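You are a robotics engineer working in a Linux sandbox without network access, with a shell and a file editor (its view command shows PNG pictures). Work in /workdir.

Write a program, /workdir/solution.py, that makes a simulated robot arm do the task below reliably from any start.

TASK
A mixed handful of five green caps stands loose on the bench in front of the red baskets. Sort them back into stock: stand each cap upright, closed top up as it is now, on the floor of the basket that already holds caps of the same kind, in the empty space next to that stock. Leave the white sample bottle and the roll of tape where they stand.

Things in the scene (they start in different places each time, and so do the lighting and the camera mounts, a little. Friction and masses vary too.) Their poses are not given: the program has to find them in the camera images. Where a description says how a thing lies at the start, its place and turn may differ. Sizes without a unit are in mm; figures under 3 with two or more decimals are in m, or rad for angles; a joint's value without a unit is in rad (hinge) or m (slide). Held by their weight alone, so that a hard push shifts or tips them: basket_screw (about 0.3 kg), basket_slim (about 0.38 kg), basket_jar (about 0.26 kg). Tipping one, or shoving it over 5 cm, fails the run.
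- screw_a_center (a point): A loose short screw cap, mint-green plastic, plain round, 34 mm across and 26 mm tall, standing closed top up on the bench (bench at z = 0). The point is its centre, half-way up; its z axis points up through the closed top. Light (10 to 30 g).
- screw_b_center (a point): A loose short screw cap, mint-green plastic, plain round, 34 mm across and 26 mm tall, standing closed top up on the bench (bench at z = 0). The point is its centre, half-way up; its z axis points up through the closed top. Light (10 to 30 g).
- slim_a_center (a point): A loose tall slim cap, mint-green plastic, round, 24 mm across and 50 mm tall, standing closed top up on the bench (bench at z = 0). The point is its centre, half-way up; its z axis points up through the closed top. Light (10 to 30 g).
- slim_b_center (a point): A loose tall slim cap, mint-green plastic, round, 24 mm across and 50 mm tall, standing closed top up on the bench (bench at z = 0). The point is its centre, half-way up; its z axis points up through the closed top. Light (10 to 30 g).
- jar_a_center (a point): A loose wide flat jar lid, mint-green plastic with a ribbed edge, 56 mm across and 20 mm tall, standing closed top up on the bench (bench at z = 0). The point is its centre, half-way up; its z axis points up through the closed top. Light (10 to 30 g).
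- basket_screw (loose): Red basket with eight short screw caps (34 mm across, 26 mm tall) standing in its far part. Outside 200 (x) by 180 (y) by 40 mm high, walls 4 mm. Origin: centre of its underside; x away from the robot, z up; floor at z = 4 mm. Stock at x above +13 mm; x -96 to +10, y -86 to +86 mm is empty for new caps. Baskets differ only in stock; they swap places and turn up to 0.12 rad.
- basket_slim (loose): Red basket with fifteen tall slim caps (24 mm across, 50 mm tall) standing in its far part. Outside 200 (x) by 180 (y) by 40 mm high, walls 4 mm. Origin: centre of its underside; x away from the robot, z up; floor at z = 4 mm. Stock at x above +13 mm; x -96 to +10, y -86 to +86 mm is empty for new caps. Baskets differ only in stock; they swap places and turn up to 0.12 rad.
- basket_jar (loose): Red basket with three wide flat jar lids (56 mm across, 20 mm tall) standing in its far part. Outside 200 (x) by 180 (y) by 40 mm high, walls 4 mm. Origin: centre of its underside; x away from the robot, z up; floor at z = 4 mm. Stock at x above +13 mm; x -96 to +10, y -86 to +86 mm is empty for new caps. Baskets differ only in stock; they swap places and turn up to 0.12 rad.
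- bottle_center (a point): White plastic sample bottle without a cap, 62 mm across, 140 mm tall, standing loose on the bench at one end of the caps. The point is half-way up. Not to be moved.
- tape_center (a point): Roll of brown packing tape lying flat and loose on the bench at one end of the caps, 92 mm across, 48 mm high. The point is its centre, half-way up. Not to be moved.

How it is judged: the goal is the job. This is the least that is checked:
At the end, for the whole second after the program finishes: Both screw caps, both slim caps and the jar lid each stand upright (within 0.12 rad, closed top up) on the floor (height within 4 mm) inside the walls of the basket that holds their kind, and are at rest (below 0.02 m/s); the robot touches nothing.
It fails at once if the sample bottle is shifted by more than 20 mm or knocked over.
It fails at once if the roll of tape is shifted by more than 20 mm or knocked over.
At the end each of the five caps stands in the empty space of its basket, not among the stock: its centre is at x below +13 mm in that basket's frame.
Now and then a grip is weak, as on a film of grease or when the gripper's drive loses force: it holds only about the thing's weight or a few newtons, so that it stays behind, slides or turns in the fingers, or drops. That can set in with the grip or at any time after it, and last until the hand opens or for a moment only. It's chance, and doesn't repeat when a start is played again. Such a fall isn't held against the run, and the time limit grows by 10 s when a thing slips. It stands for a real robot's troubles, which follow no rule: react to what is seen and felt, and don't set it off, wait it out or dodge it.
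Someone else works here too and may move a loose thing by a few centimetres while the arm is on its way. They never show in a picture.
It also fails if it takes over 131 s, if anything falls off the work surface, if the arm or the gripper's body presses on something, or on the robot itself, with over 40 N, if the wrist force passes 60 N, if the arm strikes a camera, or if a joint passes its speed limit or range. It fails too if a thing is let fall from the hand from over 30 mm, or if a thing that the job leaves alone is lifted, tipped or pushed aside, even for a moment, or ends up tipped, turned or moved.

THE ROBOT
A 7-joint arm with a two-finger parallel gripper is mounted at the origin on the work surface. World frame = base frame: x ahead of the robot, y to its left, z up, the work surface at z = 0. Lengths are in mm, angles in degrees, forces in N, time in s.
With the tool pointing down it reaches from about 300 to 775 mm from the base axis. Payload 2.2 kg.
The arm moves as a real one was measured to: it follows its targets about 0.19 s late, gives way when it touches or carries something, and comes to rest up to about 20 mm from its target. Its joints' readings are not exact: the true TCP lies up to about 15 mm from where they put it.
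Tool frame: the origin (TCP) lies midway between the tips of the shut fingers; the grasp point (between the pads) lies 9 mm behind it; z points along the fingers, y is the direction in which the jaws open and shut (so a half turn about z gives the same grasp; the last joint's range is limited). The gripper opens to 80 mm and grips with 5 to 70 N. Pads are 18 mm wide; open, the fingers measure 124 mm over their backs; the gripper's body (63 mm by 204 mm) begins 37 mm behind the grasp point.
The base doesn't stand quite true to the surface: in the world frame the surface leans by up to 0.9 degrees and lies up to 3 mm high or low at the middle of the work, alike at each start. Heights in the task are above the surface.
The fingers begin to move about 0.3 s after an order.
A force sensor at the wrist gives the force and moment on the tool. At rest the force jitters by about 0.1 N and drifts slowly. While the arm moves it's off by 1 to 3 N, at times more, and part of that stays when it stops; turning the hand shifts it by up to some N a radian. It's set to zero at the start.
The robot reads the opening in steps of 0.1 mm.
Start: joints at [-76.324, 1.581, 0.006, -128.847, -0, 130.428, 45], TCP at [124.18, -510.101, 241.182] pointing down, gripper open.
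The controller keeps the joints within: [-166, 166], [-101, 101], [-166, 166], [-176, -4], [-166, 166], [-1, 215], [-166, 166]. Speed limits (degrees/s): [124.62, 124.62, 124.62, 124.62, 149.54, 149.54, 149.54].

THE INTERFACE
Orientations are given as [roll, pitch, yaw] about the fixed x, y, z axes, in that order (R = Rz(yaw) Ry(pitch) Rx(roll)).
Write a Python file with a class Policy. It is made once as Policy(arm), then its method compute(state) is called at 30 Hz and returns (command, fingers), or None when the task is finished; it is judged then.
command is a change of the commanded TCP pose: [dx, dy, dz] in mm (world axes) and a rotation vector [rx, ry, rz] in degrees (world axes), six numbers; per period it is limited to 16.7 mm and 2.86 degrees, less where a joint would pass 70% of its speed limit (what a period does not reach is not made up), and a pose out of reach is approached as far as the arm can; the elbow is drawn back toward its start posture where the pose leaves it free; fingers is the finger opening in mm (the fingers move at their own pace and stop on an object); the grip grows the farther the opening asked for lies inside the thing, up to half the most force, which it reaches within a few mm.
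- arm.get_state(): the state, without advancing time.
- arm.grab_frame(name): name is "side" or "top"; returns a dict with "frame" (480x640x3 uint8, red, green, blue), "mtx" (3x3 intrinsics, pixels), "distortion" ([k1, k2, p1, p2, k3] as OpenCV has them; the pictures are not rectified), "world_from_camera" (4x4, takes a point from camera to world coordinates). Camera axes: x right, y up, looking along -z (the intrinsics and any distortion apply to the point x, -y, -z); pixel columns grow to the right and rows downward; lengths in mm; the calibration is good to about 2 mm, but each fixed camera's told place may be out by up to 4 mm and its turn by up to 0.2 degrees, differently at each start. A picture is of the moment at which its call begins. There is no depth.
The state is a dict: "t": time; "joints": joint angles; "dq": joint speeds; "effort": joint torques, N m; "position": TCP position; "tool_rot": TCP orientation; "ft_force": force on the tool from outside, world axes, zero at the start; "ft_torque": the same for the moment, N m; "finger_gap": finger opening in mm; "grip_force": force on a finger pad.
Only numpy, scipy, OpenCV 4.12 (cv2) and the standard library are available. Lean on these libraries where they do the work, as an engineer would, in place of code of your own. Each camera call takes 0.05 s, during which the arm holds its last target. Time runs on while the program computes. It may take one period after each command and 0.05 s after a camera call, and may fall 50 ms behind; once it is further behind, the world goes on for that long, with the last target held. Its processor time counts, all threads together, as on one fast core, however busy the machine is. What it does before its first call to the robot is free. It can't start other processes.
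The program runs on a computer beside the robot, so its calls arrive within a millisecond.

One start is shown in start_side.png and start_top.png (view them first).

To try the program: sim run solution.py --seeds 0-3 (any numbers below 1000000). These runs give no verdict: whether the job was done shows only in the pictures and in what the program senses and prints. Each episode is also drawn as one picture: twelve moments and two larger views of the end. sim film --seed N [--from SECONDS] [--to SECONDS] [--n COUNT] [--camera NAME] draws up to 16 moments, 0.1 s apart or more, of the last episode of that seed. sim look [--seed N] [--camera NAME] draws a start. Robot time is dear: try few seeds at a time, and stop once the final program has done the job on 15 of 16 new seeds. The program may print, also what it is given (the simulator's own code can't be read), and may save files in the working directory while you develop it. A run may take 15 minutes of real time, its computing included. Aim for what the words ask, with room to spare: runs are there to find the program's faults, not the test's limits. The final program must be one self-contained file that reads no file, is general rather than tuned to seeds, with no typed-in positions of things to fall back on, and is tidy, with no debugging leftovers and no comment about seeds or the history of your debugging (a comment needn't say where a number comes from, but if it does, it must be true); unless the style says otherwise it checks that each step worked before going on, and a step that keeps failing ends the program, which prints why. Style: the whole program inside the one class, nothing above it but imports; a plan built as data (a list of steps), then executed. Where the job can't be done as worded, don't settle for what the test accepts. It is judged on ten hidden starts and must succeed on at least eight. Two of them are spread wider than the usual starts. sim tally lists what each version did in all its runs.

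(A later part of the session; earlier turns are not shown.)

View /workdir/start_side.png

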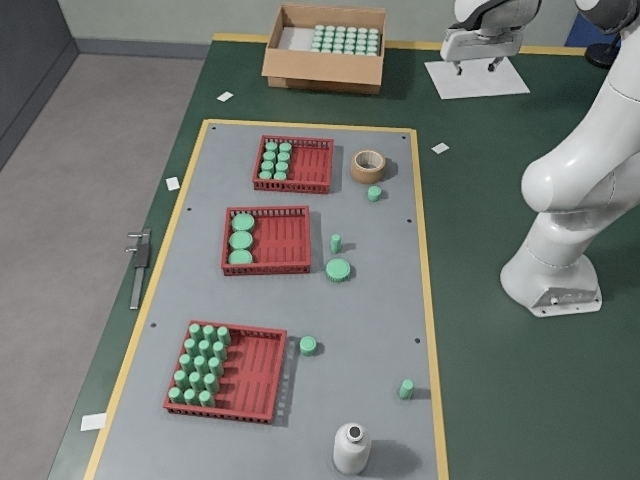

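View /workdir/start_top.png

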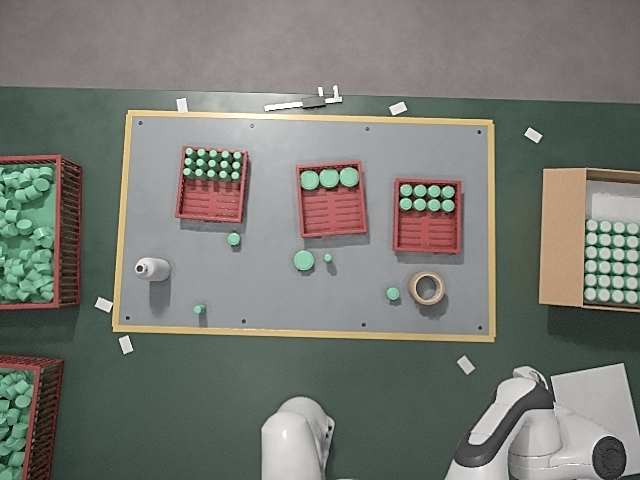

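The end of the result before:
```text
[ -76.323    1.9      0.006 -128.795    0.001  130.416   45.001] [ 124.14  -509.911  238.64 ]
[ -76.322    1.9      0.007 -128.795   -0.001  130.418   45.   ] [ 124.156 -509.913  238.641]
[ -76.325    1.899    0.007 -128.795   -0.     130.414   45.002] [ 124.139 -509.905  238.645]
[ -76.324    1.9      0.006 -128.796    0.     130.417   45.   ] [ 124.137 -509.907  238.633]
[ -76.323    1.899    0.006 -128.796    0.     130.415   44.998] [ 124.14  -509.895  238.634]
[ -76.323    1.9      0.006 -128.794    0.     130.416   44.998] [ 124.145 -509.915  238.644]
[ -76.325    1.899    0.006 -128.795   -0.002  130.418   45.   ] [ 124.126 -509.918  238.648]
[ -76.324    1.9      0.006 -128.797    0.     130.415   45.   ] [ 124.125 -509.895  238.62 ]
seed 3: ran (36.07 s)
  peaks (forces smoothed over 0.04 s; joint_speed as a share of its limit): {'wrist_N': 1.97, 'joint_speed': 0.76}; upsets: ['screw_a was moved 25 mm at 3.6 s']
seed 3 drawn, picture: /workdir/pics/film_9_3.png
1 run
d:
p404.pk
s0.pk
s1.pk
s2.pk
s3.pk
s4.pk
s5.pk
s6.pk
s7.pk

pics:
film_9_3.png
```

```bash
cd /workdir; cat > an.py <<'E'
import pickle,cv2,numpy as np
from scipy.spatial.transform import Rotation as R
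np.set_printoptions(precision=2,suppress=True,linewidth=160)
log,shots=pickle.load(open('d/p404.pk','rb'))
def proj(f,P):
    T=np.linalg.inv(f['world_from_camera']); q=(np.atleast_2d(P)@T[:3,:3].T+T[:3,3])*[1,-1,-1]
    return cv2.projectPoints(q,np.zeros(3),np.zeros(3),f['mtx'],f['distortion'])[0][:,0]
rows=[]
for F,st in shots:
    l=min(log,key=lambda l:abs(l[0]['t']-st['t']))
    r=R.from_euler('xyz',st['tool_rot'],degrees=True)
    print(round(st['t'],1),st['position']-l[1],(r*R.from_matrix(l[2]).inv()).as_rotvec(degrees=True),st['ft_force'],st['finger_gap'],st['joints'])
    row=[]
    for n in('side','top'):
        g=st['finger_gap']/2
        uv=proj(F[n],st['position']+r.apply([[0,g,0],[0,-g,0],[0,0,-46]]))
        c=uv[2].round().astype(int)
        im=cv2.copyMakeBorder(F[n]['frame'][:,:,::-1],60,60,60,60,0)[c[1]:c[1]+120,c[0]:c[0]+120]
        im=cv2.resize(im,None,fx=4,fy=4,interpolation=cv2.INTER_CUBIC)
        for u in uv[:2]: cv2.circle(im,tuple(((u-c+60.5)*4).astype(int)),3,(0,0,255),-1)
        row.append(im)
    rows.append(np.hstack(row))
cv2.imwrite('a.png',np.vstack([np.hstack(rows[i:i+2]) for i in (0,2,4)]))
cv2.imwrite('b.png',np.vstack([np.hstack(rows[i:i+2]) for i in (6,8,10)]))
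for l in log[-260::4]: print(round(l[0]['t'],2),l[1],l[0]['position'],l[0]['ft_force'])
for l in log[:150:4]: print(round(l[0]['t'],2),l[1],l[0]['position']-l[1],l[0]['ft_force'])
print([ (round(l[0]['t'],2),round(l[0]['finger_gap'])) for l in log if 1<l[0]['finger_gap']<79][:60])
E
python3 an.py
```

View /workdir/a.png

View /workdir/b.png

View /workdir/pics/film_9_3.png

```text
0.0 [-0.25 -0.2   0.03] [ 0.    0.   -0.06] [0. 0. 0.] 80.496 [ -76.32    1.9     0.01 -128.79    0.    130.42   45.  ]
3.2 [-4.81  2.66  1.33] [ 0.62  0.52 -1.02] [-2.2  -0.08 -0.33] 79.97599999999998 [ -41.89    3.4    12.82 -133.4    -0.67  135.96   17.41]
4.9 [-2.24 -0.2  -5.52] [0.78 0.88 0.59] [-2.61  0.44 -0.04] 79.97599999999998 [ -32.5    15.87    7.8  -138.39   -3.96  152.94   22.93]
8.4 [-1.28  0.14 -4.52] [ 0.46  0.82 -0.56] [-2.75 -2.72 -0.28] 79.97599999999998 [ -34.71   15.87    9.96 -138.36   -5.82  152.95  -64.33]
9.8 [-1.93 -0.41 -5.73] [ 0.47  1.03 -0.53] [-2.84 -2.28 -0.27] 0.416 [ -31.13   15.87    6.61 -138.36   -3.96  152.95  -65.67]
11.9 [ 3.45 -1.98 -4.99] [0.31 1.63 0.79] [-2.76 -2.37 -0.64] 79.97599999999998 [  -9.29   11.59    8.48 -145.15   -3.37  154.94  -43.67]
13.8 [-3.16 -1.5   0.4 ] [ 0.46 -0.04  0.56] [-2.9  -2.3  -0.22] 79.97599999999998 [  11.41   13.22    8.56 -141.86   -3.65  155.08  -22.41]
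16.1 [-0.69 -2.17 -1.43] [ 0.22 -1.    1.26] [-2.62 -1.22 -0.41] 79.97599999999998 [  17.35   30.8    -1.77 -112.04    1.45  143.83   13.52]
18.4 [ 7.28 -0.83 -7.08] [-0.06  0.36  0.8 ] [-1.95 -0.37 -0.14] 0.416 [   7.92   30.1    -8.06 -114.41    6.74  143.83   39.67]
20.6 [12.48 -2.59  6.57] [-0.85  1.78  0.38] [-2.28  0.03 -0.92] 0.416 [  -1.74   12.99    1.83 -163.43    1.3   214.65   42.84]
24.1 [-11.41  26.72  -9.19] [ -1.29  -1.52 -13.11] [-2.7  -2.   -0.98] 0.416 [ -59.64   44.13   47.21 -118.05 -165.7   213.62  114.57]
26.3 [-10.84  28.36 -13.97] [ 4.98 -6.49 -7.76] [-2.66 -2.01 -0.58] 0.416 [   5.02   23.78   -6.54 -119.49 -165.78  210.86  130.11]
26.0 [450.   0. 120.] [439.21  28.36 106.03] [-2.58 -2.01 -0.61]
26.13 [450.   0. 120.] [439.22  28.35 106.03] [-2.59 -1.92 -0.55]
26.27 [450.07   0.   120.  ] [439.23  28.36 106.03] [-2.66 -2.01 -0.58]
26.5 [451.17   0.   120.  ] [439.22  28.36 106.04] [-2.63 -1.99 -0.53]
26.63 [452.   0. 120.] [439.23  28.35 106.03] [-2.58 -2.02 -0.61]
26.77 [452.   0. 120.] [439.26  28.35 106.01] [-2.59 -2.11 -0.61]
26.9 [452.   0. 120.] [439.27  28.36 106.02] [-2.74 -2.09 -0.63]
27.03 [452.   0. 120.] [439.29  28.35 106.03] [-2.57 -2.11 -0.6 ]
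27.17 [452.83   0.   120.  ] [439.27  28.35 106.  ] [-2.6  -2.16 -0.65]
27.3 [453.93   0.   120.  ] [439.29  28.33 106.01] [-2.77 -2.15 -0.71]
27.43 [454.   0. 120.] [439.31  28.36 105.98] [-2.74 -2.17 -0.75]
27.57 [454.   0. 120.] [439.35  28.33 105.99] [-2.73 -2.19 -0.81]
27.7 [454.   0. 120.] [439.34  28.32 105.98] [-2.72 -2.2  -0.72]
27.83 [454.52   0.   120.  ] [439.35  28.33 106.  ] [-2.71 -2.24 -0.78]
27.97 [455.75   0.   120.  ] [439.35  28.34 106.  ] [-2.56 -2.3  -0.64]
28.1 [456.   0. 120.] [439.38  28.34 105.97] [-2.79 -2.26 -0.75]
28.23 [456.   0. 120.] [439.41  28.33 105.97] [-2.81 -2.3  -0.81]
28.37 [456.   0. 120.] [439.41  28.32 105.98] [-2.83 -2.18 -0.7 ]
28.5 [455.75   0.   120.  ] [439.42  28.34 105.98] [-2.72 -2.25 -0.75]
28.63 [454.52   0.   120.  ] [439.43  28.33 105.99] [-2.82 -2.34 -0.82]
28.77 [454.   0. 120.] [439.39  28.33 105.96] [-2.77 -2.27 -0.65]
28.9 [454.   0. 120.] [439.42  28.33 105.98] [-2.7  -2.24 -0.67]
29.03 [454.   0. 120.] [439.43  28.32 105.98] [-2.75 -2.35 -0.66]
29.17 [453.93   0.   120.  ] [439.43  28.33 105.98] [-2.71 -2.24 -0.74]
29.3 [452.83   0.   120.  ] [439.4   28.32 105.95] [-2.67 -2.19 -0.68]
29.43 [452.   0. 120.] [439.41  28.32 105.97] [-2.64 -2.24 -0.68]
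29.57 [452.   0. 120.] [439.41  28.32 105.97] [-2.65 -2.16 -0.68]
29.7 [452.   0. 120.] [439.41  28.32 105.96] [-2.64 -2.27 -0.79]
29.83 [452.   0. 120.] [439.4   28.32 105.97] [-2.74 -2.19 -0.71]
29.97 [451.17   0.   120.  ] [439.41  28.32 105.96] [-2.69 -2.24 -0.54]
30.1 [450.07   0.   120.  ] [439.4   28.32 105.97] [-2.73 -2.22 -0.66]
30.23 [450.   0. 120.] [439.42  28.33 105.98] [-2.71 -2.26 -0.62]
30.37 [450.   0. 120.] [439.41  28.31 105.96] [-2.71 -2.23 -0.69]
30.5 [450.   0. 120.] [439.37  28.33 105.95] [-2.72 -2.24 -0.75]
30.63 [450.     0.78 120.  ] [439.37  28.32 105.95] [-2.69 -2.21 -0.66]
30.77 [450.     2.62 120.  ] [439.36  28.32 105.94] [-2.7  -2.33 -0.68]
30.9 [450.   3. 120.] [439.36  28.34 105.94] [-2.72 -2.21 -0.63]
31.03 [450.   3. 120.] [439.36  28.34 105.95] [-2.76 -2.16 -0.58]
31.17 [450.   3. 120.] [439.38  28.32 105.96] [-2.75 -2.28 -0.66]
31.3 [450.     3.38 120.  ] [439.38  28.31 105.96] [-2.67 -2.24 -0.62]
31.43 [450.     5.22 120.  ] [439.38  28.35 105.96] [-2.63 -2.26 -0.68]
31.57 [450.   6. 120.] [439.31  29.07 105.94] [-2.61 -2.36 -0.44]
31.7 [450.   6. 120.] [439.21  30.7  105.95] [-2.72 -2.04 -0.47]
31.83 [450.   6. 120.] [439.12  31.92 105.95] [-2.75 -2.23 -0.78]
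31.97 [450.    5.9 120. ] [439.1   32.12 105.94] [-2.74 -2.36 -0.62]
32.1 [450.     4.25 120.  ] [439.09  32.1  105.94] [-2.83 -2.35 -0.53]
32.23 [450.   3. 120.] [439.11  32.09 105.95] [-2.68 -2.25 -0.68]
32.37 [450.   3. 120.] [439.14  31.78 105.95] [-3.03 -2.55 -0.64]
32.5 [450.   3. 120.] [439.16  31.35 105.95] [-2.96 -2.47 -0.69]
32.63 [450.   3. 120.] [439.16  31.27 105.95] [-2.96 -2.39 -0.54]
32.77 [450.     1.75 120.  ] [439.17  31.27 105.96] [-3.   -2.31 -0.52]
32.9 [450.    0.1 120. ] [439.17  31.13 105.95] [-2.85 -2.4  -0.58]
33.03 [450.   0. 120.] [439.24  30.38 105.96] [-2.9  -1.97 -0.54]
33.17 [450.   0. 120.] [439.29  29.64 105.97] [-2.85 -1.92 -0.43]
33.3 [450.   0. 120.] [439.3   29.55 105.97] [-2.72 -1.79 -0.55]
33.43 [450.     0.   119.22] [439.29  29.53 105.96] [-2.76 -1.95 -0.55]
33.57 [450.     0.   117.38] [439.28  29.52 105.93] [-2.62 -2.12 -0.32]
33.7 [450.   0. 117.] [439.24  29.42 105.41] [-2.78 -1.74 -0.68]
33.83 [450.   0. 117.] [438.95  29.29 104.79] [-2.77 -1.8  -0.48]
33.97 [450.   0. 117.] [438.8   29.23 104.61] [-2.73 -1.95 -0.65]
34.1 [450.     0.   116.62] [438.78  29.26 104.6 ] [-2.78 -1.91 -0.6 ]
34.23 [450.     0.   114.78] [438.81  29.23 104.57] [-2.7  -1.93 -0.57]
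34.37 [450.   0. 114.] [438.92  29.11 104.17] [-2.7  -1.98 -0.64]
34.5 [450.   0. 114.] [438.71  28.93 103.51] [-2.77 -1.87 -0.71]
34.63 [450.   0. 114.] [438.48  28.81 103.21] [-2.67 -1.98 -0.78]
0.0 [ 124.39 -509.71  238.61] [-0.25 -0.2   0.03] [0. 0. 0.]
0.23 [ 130.16 -505.11  237.93] [-6.05 -4.82  0.71] [-0.05 -0.01  0.  ]
0.37 [ 142.75 -495.07  236.43] [-17.91 -14.66   2.19] [-0.88 -0.14 -0.47]
0.5 [ 161.11 -480.42  234.26] [-29.09 -26.28   3.14] [-1.7  -1.77  0.43]
0.63 [ 184.2  -462.    231.52] [-36.09 -35.64   1.61] [-0.72 -0.49  0.95]
0.77 [ 210.97 -440.66  228.34] [-40.2  -41.93   0.34] [-1.27 -0.47 -1.3 ]
0.9 [ 240.36 -417.21  224.86] [-42.89 -46.06   0.7 ] [-0.28  1.2  -1.2 ]
1.03 [ 271.32 -392.51  221.19] [-44.8  -47.83   1.82] [-1.43  0.92 -1.62]
1.17 [ 302.82 -367.4   217.45] [-45.83 -47.66   2.86] [-0.75  0.98 -0.56]
1.3 [ 333.78 -342.7   213.78] [-45.58 -45.84   3.5 ] [-1.1  -0.31 -0.31]
1.43 [ 363.17 -319.25  210.3 ] [-44.3  -42.46   4.21] [-0.24  0.7   0.67]
1.57 [ 389.94 -297.91  207.12] [-42.6  -37.14   6.56] [-1.44 -1.2   0.39]
1.7 [ 413.03 -279.49  204.38] [-40.38 -29.78   7.84] [-0.7   0.5   1.54]
1.83 [ 431.39 -264.84  202.21] [-37.  -21.    6.8] [-1.8  -1.08  0.04]
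1.97 [ 443.98 -254.8   200.71] [-30.12 -12.67   5.65] [-1.19 -0.15 -0.42]
2.1 [ 449.75 -250.2   200.03] [-20.18  -4.74   4.23] [-2.75  0.3   0.01]
2.23 [ 450. -250.  200.] [-9.8   2.54  2.28] [-1.56  0.31  0.12]
2.37 [ 450. -250.  200.] [-4.94  5.47  0.86] [-1.6   0.57 -0.49]
2.5 [ 450. -250.  200.] [-4.35  4.7   0.39] [-2.18 -0.26 -0.56]
2.63 [ 450. -250.  200.] [-4.85  3.34  0.47] [-2.11  0.09 -0.43]
2.77 [ 450. -250.  200.] [-4.97  2.92  0.48] [-2.51 -0.06 -0.43]
2.9 [ 450. -250.  200.] [-4.86  3.05  0.44] [-2.28 -0.06 -0.39]
3.03 [ 450. -250.  200.] [-4.8   3.16  0.39] [-2.2  -0.09 -0.47]
3.17 [ 450.   -249.55  199.02] [-4.81  2.66  1.33] [-2.2  -0.08 -0.33]
3.4 [ 450.   -240.57  179.25] [-4.78 -6.35 21.04] [-2.3  -0.37 -0.32]
3.53 [ 450. -225.  145.] [ -2.76 -20.16  51.6 ] [-2.52 -0.23  1.37]
3.67 [ 450.   -209.43  110.75] [ -0.07 -27.05  65.92] [-1.82 -0.91  1.72]
3.8 [ 450.   -200.45   90.98] [  0.1  -20.49  50.57] [-1.51  1.35 -0.57]
3.93 [ 450. -200.   90.] [-0.72 -5.06 16.86] [-1.91  1.43 -0.7 ]
4.07 [ 450. -200.   90.] [-1.21  2.63 -2.29] [-2.    0.22 -1.38]
4.2 [ 450. -200.   90.] [-2.01  2.19 -5.43] [-1.71  0.15 -0.14]
4.33 [ 450. -200.   90.] [-2.16  0.46 -5.21] [-2.65 -0.41 -0.51]
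4.47 [ 450. -200.   90.] [-2.28 -0.08 -5.26] [-2.59 -0.03  0.02]
4.6 [ 450. -200.   90.] [-2.25 -0.06 -5.36] [-2.51 -0.1   0.08]
4.73 [ 450. -200.   90.] [-2.21 -0.05 -5.45] [-2.59  0.15 -0.11]
4.87 [ 450. -200.   90.] [-2.24 -0.2  -5.52] [-2.61  0.44 -0.04]
5.1 [ 450. -200.   90.] [-2.25 -0.38 -5.58] [-2.42  0.08 -0.22]
5.23 [ 450. -200.   90.] [-2.15 -0.14 -5.62] [-2.47 -0.08 -0.34]
[(8.83, 79), (8.87, 77), (8.9, 74), (8.93, 71), (8.97, 68), (9.0, 64), (9.03, 61), (9.07, 58), (9.1, 54), (9.13, 51), (9.17, 48), (9.2, 44), (9.23, 41), (9.27, 38), (9.3, 34), (9.33, 31), (9.37, 28), (9.4, 24), (9.43, 21), (9.47, 18), (9.5, 14), (9.53, 11), (9.57, 8), (9.6, 4), (9.63, 2), (9.67, 1), (10.23, 2), (10.27, 4), (10.3, 7), (10.33, 10), (10.37, 13), (10.4, 16), (10.43, 19), (10.47, 23), (10.5, 26), (10.53, 29), (10.57, 33), (10.6, 36), (10.63, 39), (10.67, 43), (10.7, 46), (10.73, 49), (10.77, 53), (10.8, 56), (10.83, 59), (10.87, 63), (10.9, 66), (10.93, 69), (10.97, 73), (11.0, 76), (11.03, 78), (16.53, 79), (16.57, 77), (16.6, 74), (16.63, 71), (16.67, 68), (16.7, 64), (16.73, 61), (16.77, 58), (16.8, 54)]
```

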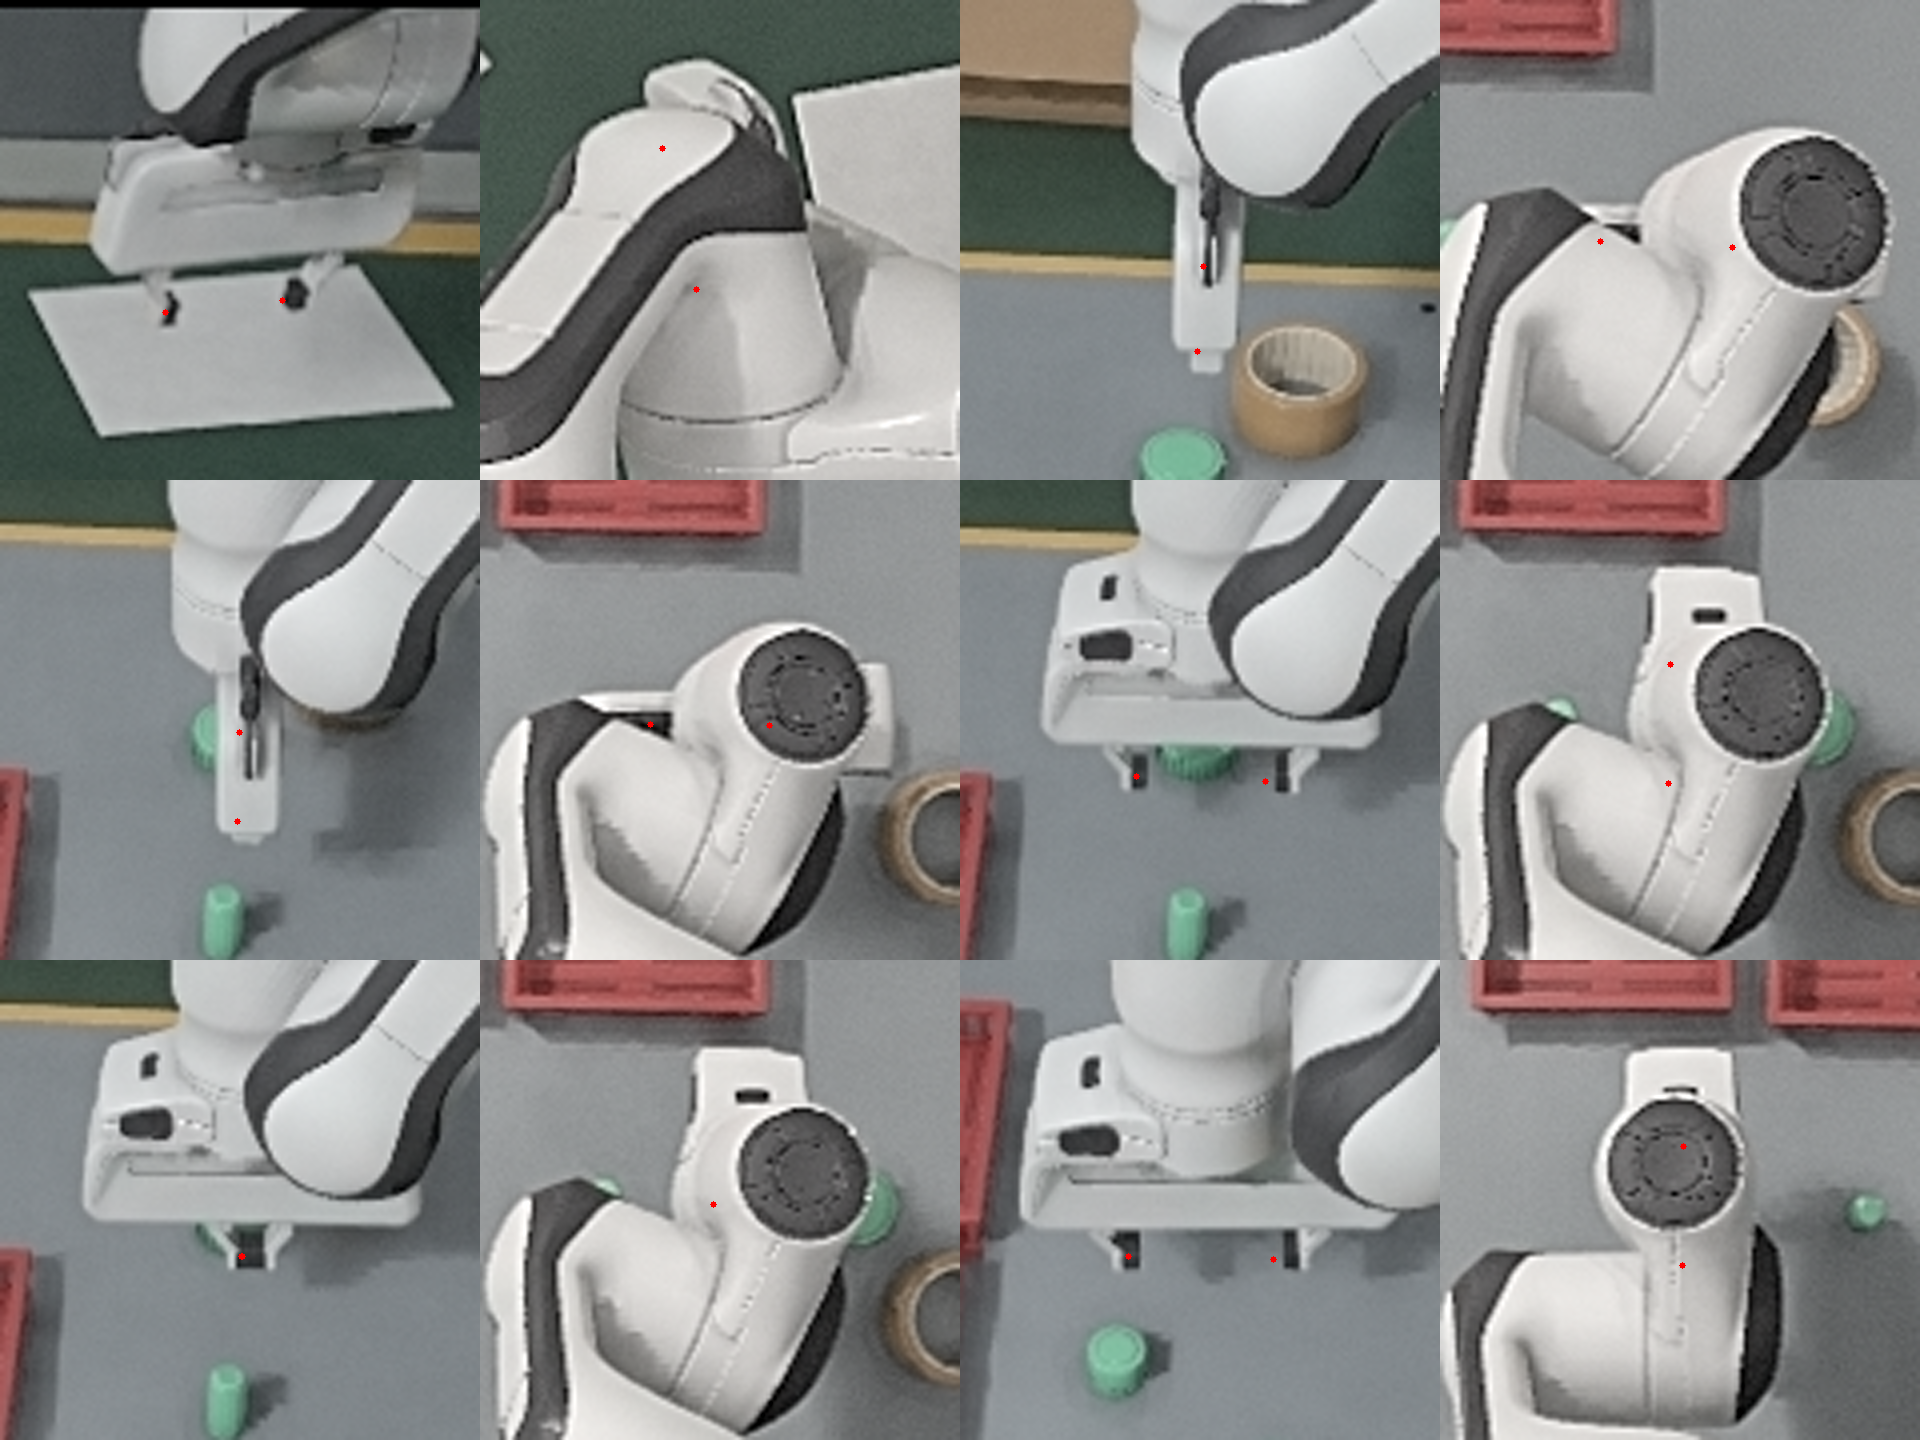

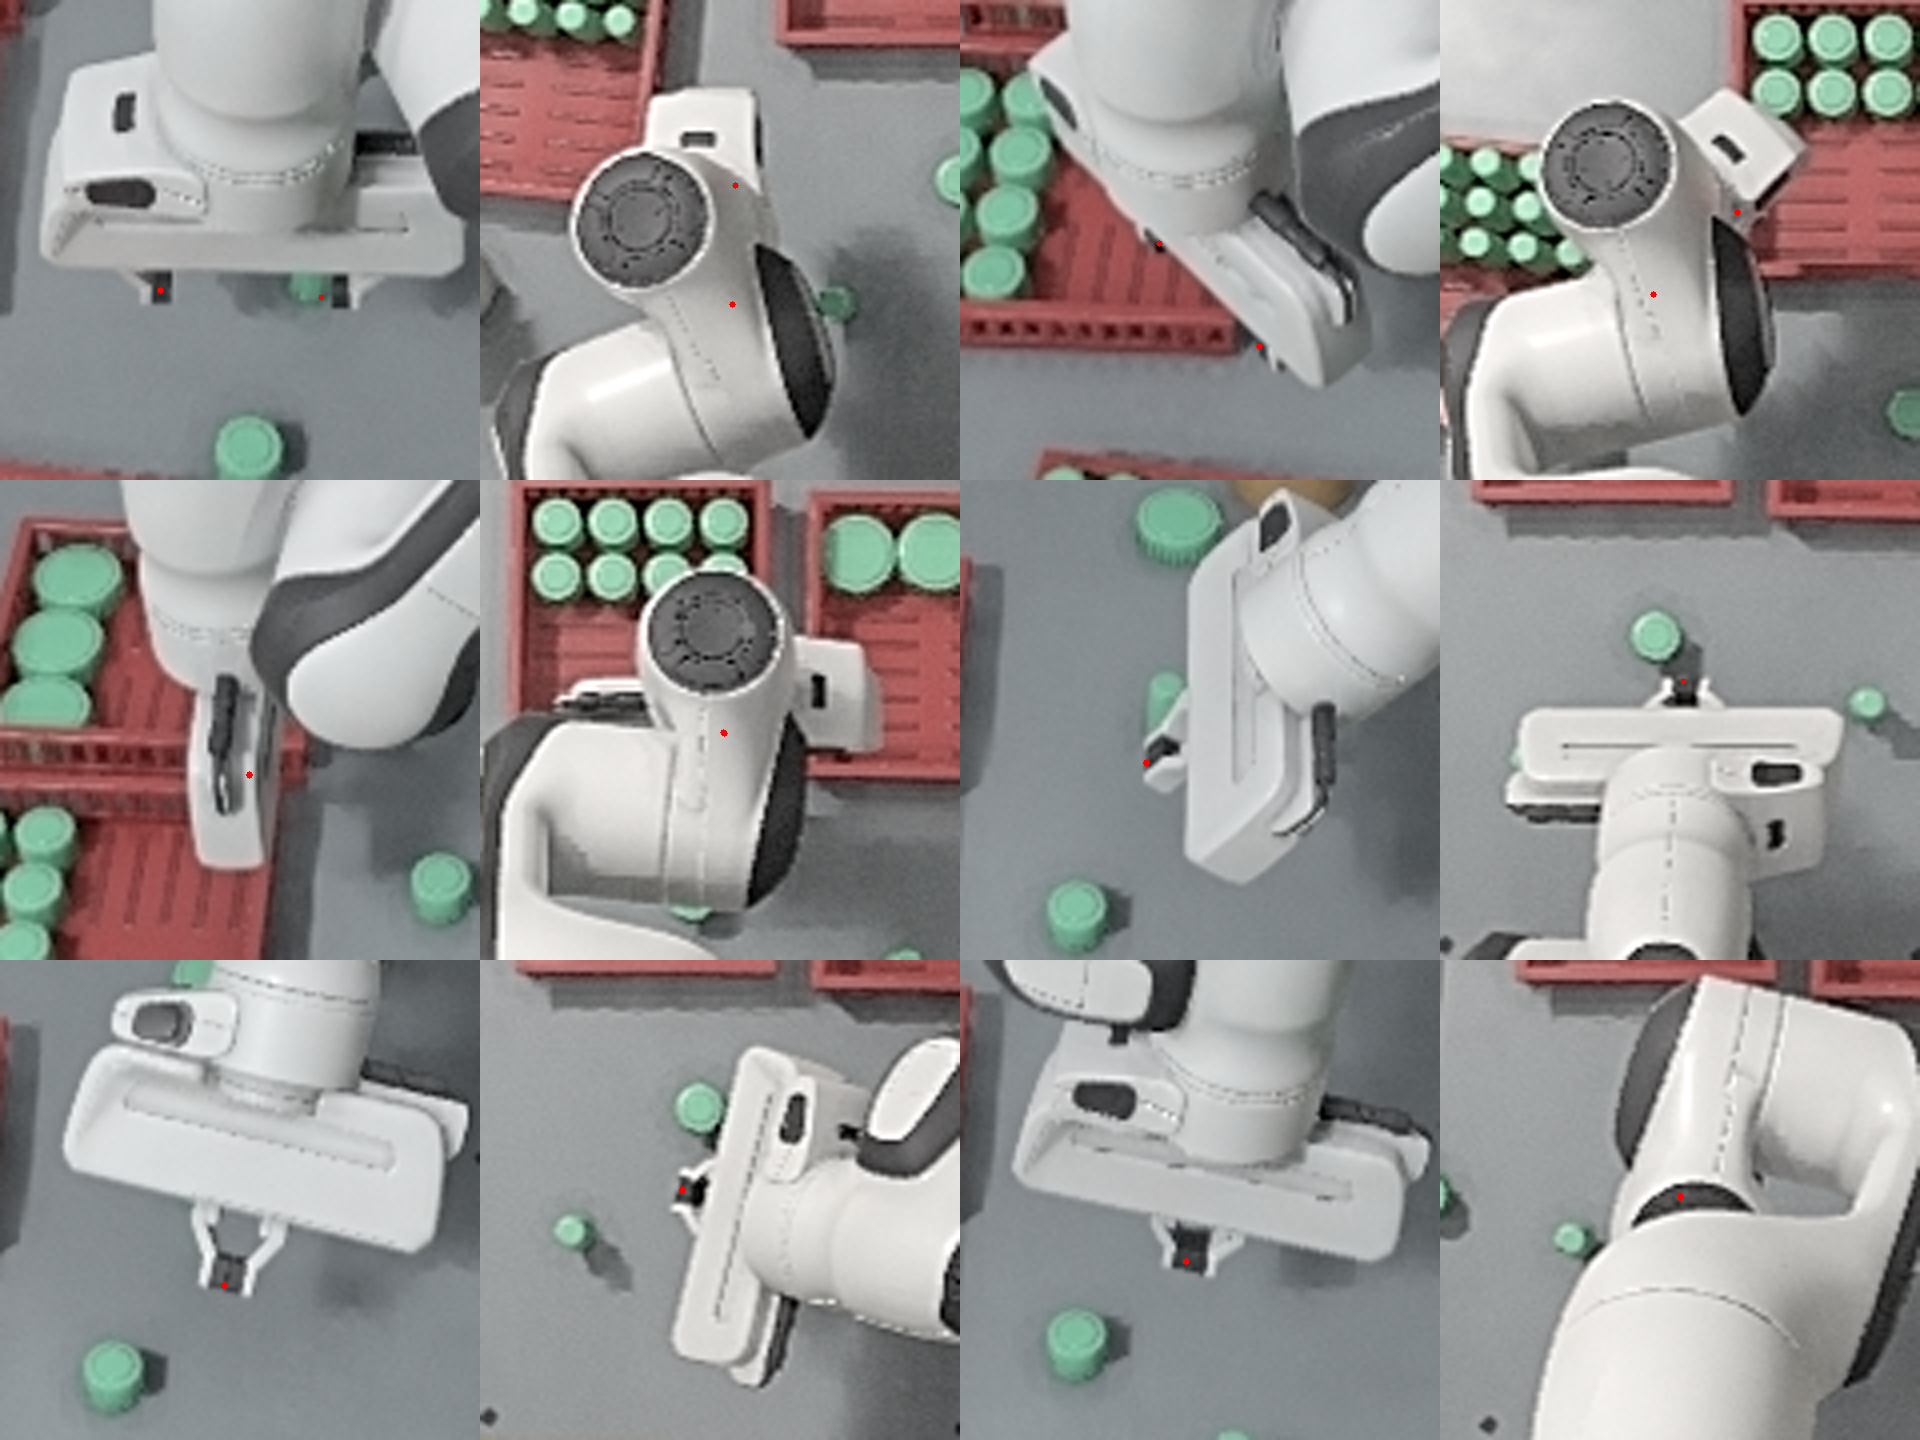

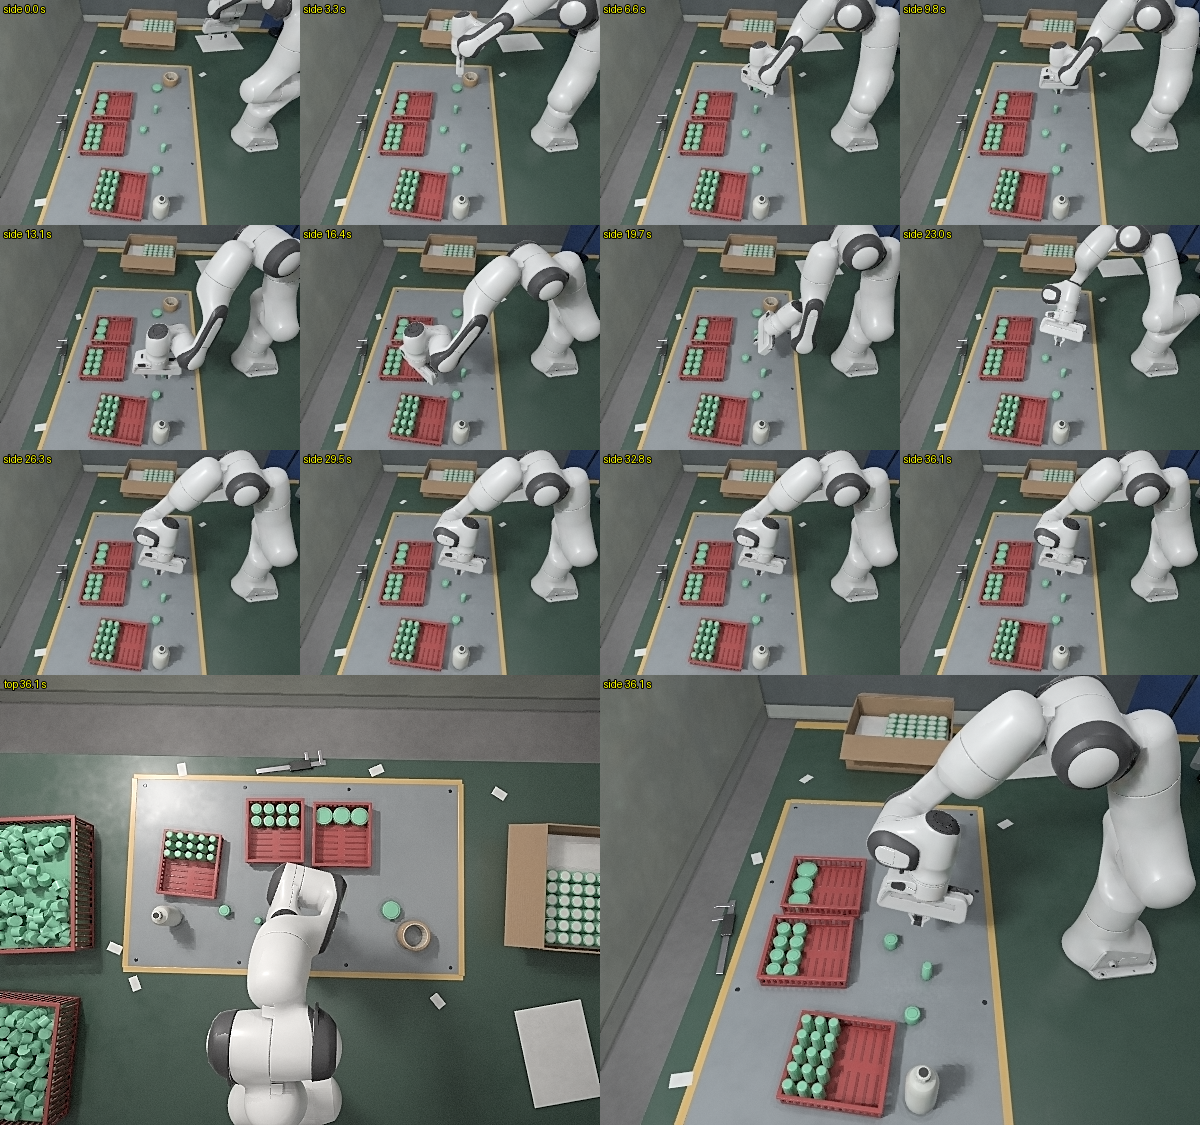

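```bash
cd /workdir; cat > an2.py <<'E'
import pickle,cv2,numpy as np
from scipy.spatial.transform import Rotation as R
np.set_printoptions(precision=2,suppress=True,linewidth=160)
log,shots=pickle.load(open('d/p404.pk','rb'))
DH=[(0,333,0),(0,0,-90),(0,316,90),(82.5,0,90),(-82.5,384,-90),(0,0,90),(88,0,90)]
def fk(q):
    T=np.eye(4)
    for (a,d,al),t in zip(DH,q):
        A=np.eye(4);A[:3,:3]=R.from_euler('XZ',[al,t],degrees=True).as_matrix();A[:3,3]=[a,-d*np.sin(np.radians(al)),d*np.cos(np.radians(al))];T=T@A
    return T
for F,st in shots:
    T=fk(st['joints']); print(T[:3,:3].T@(st['position']-T[:3,3]), (R.from_matrix(T[:3,:3]).inv()*R.from_euler('xyz',st['tool_rot'],degrees=True)).as_rotvec(degrees=True))
S=[pickle.load(open(f'd/s{k}.pk','rb'))[0] for k in range(8)]
rows=[]
for k in (0,5,6):
    row=[]
    for n in('top','side'):
        im=S[k][n]['frame'].astype(float); r,g,b=im.transpose(2,0,1)
        row.append(cv2.applyColorMap(np.clip((g-r)*2.5,0,255).astype(np.uint8),cv2.COLORMAP_TURBO))
    row.append(cv2.applyColorMap(np.clip((g-b)*5,0,255).astype(np.uint8),cv2.COLORMAP_TURBO))
    rows.append(np.hstack(row))
cv2.imwrite('a.png',np.vstack(rows))
im=S[0]['side']['frame']; print(im[303:322,336]); print(im[312,327:346])
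cv2.imwrite('b.png',np.vstack([np.hstack([cv2.resize(f[n]['frame'][y:y+100,x:x+100,::-1],None,fx=6,fy=6,interpolation=cv2.INTER_CUBIC) for f,n,x,y in r]) for r in ([(S[1],'side',360,130),(S[2],'top',100,210),(shots[0][0],'top',270,190)],[(S[5],'top',400,240),(S[2],'side',280,380),(shots[2][0],'top',270,190)])]))
E
python3 an2.py
```

View /workdir/a.png

View /workdir/b.png

```text
[ -0.   -0.  219.2] [  0.  -0. -45.]
[ -0.   -0.  219.2] [  0.  -0. -45.]
[ -0.   -0.  219.2] [  0.  -0. -45.]
[  0.   -0.  219.2] [ -0.   0. -45.]
[  0.    0.  219.2] [ -0.   0. -45.]
[  0.   -0.  219.2] [  0.   0. -45.]
[  0.   -0.  219.2] [  0.   0. -45.]
[ -0.   -0.  219.2] [  0.   0. -45.]
[ -0.   -0.  219.2] [  0.  -0. -45.]
[ -0.   -0.  219.2] [  0.  -0. -45.]
[  0.   -0.  219.2] [  0.   0. -45.]
[  0.   -0.  219.2] [  0.   0. -45.]
[[149 156 160]
 [147 154 159]
 [147 155 159]
 [148 155 160]
 [150 158 162]
 [148 156 160]
 [148 156 160]
 [149 157 161]
 [147 155 159]
 [150 158 162]
 [149 157 161]
 [149 157 160]
 [147 155 159]
 [148 156 160]
 [145 153 157]
 [146 154 158]
 [149 156 160]
 [147 155 159]
 [147 155 159]]
[[149 157 161]
 [150 157 161]
 [148 156 160]
 [146 154 158]
 [148 155 159]
 [150 157 161]
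 [150 158 162]
 [148 156 160]
 [147 155 159]
 [150 158 162]
 [146 153 157]
 [146 153 157]
 [145 153 157]
 [143 150 154]
 [142 149 153]
 [140 148 151]
 [139 149 151]
 [133 145 146]
 [129 147 145]]
```

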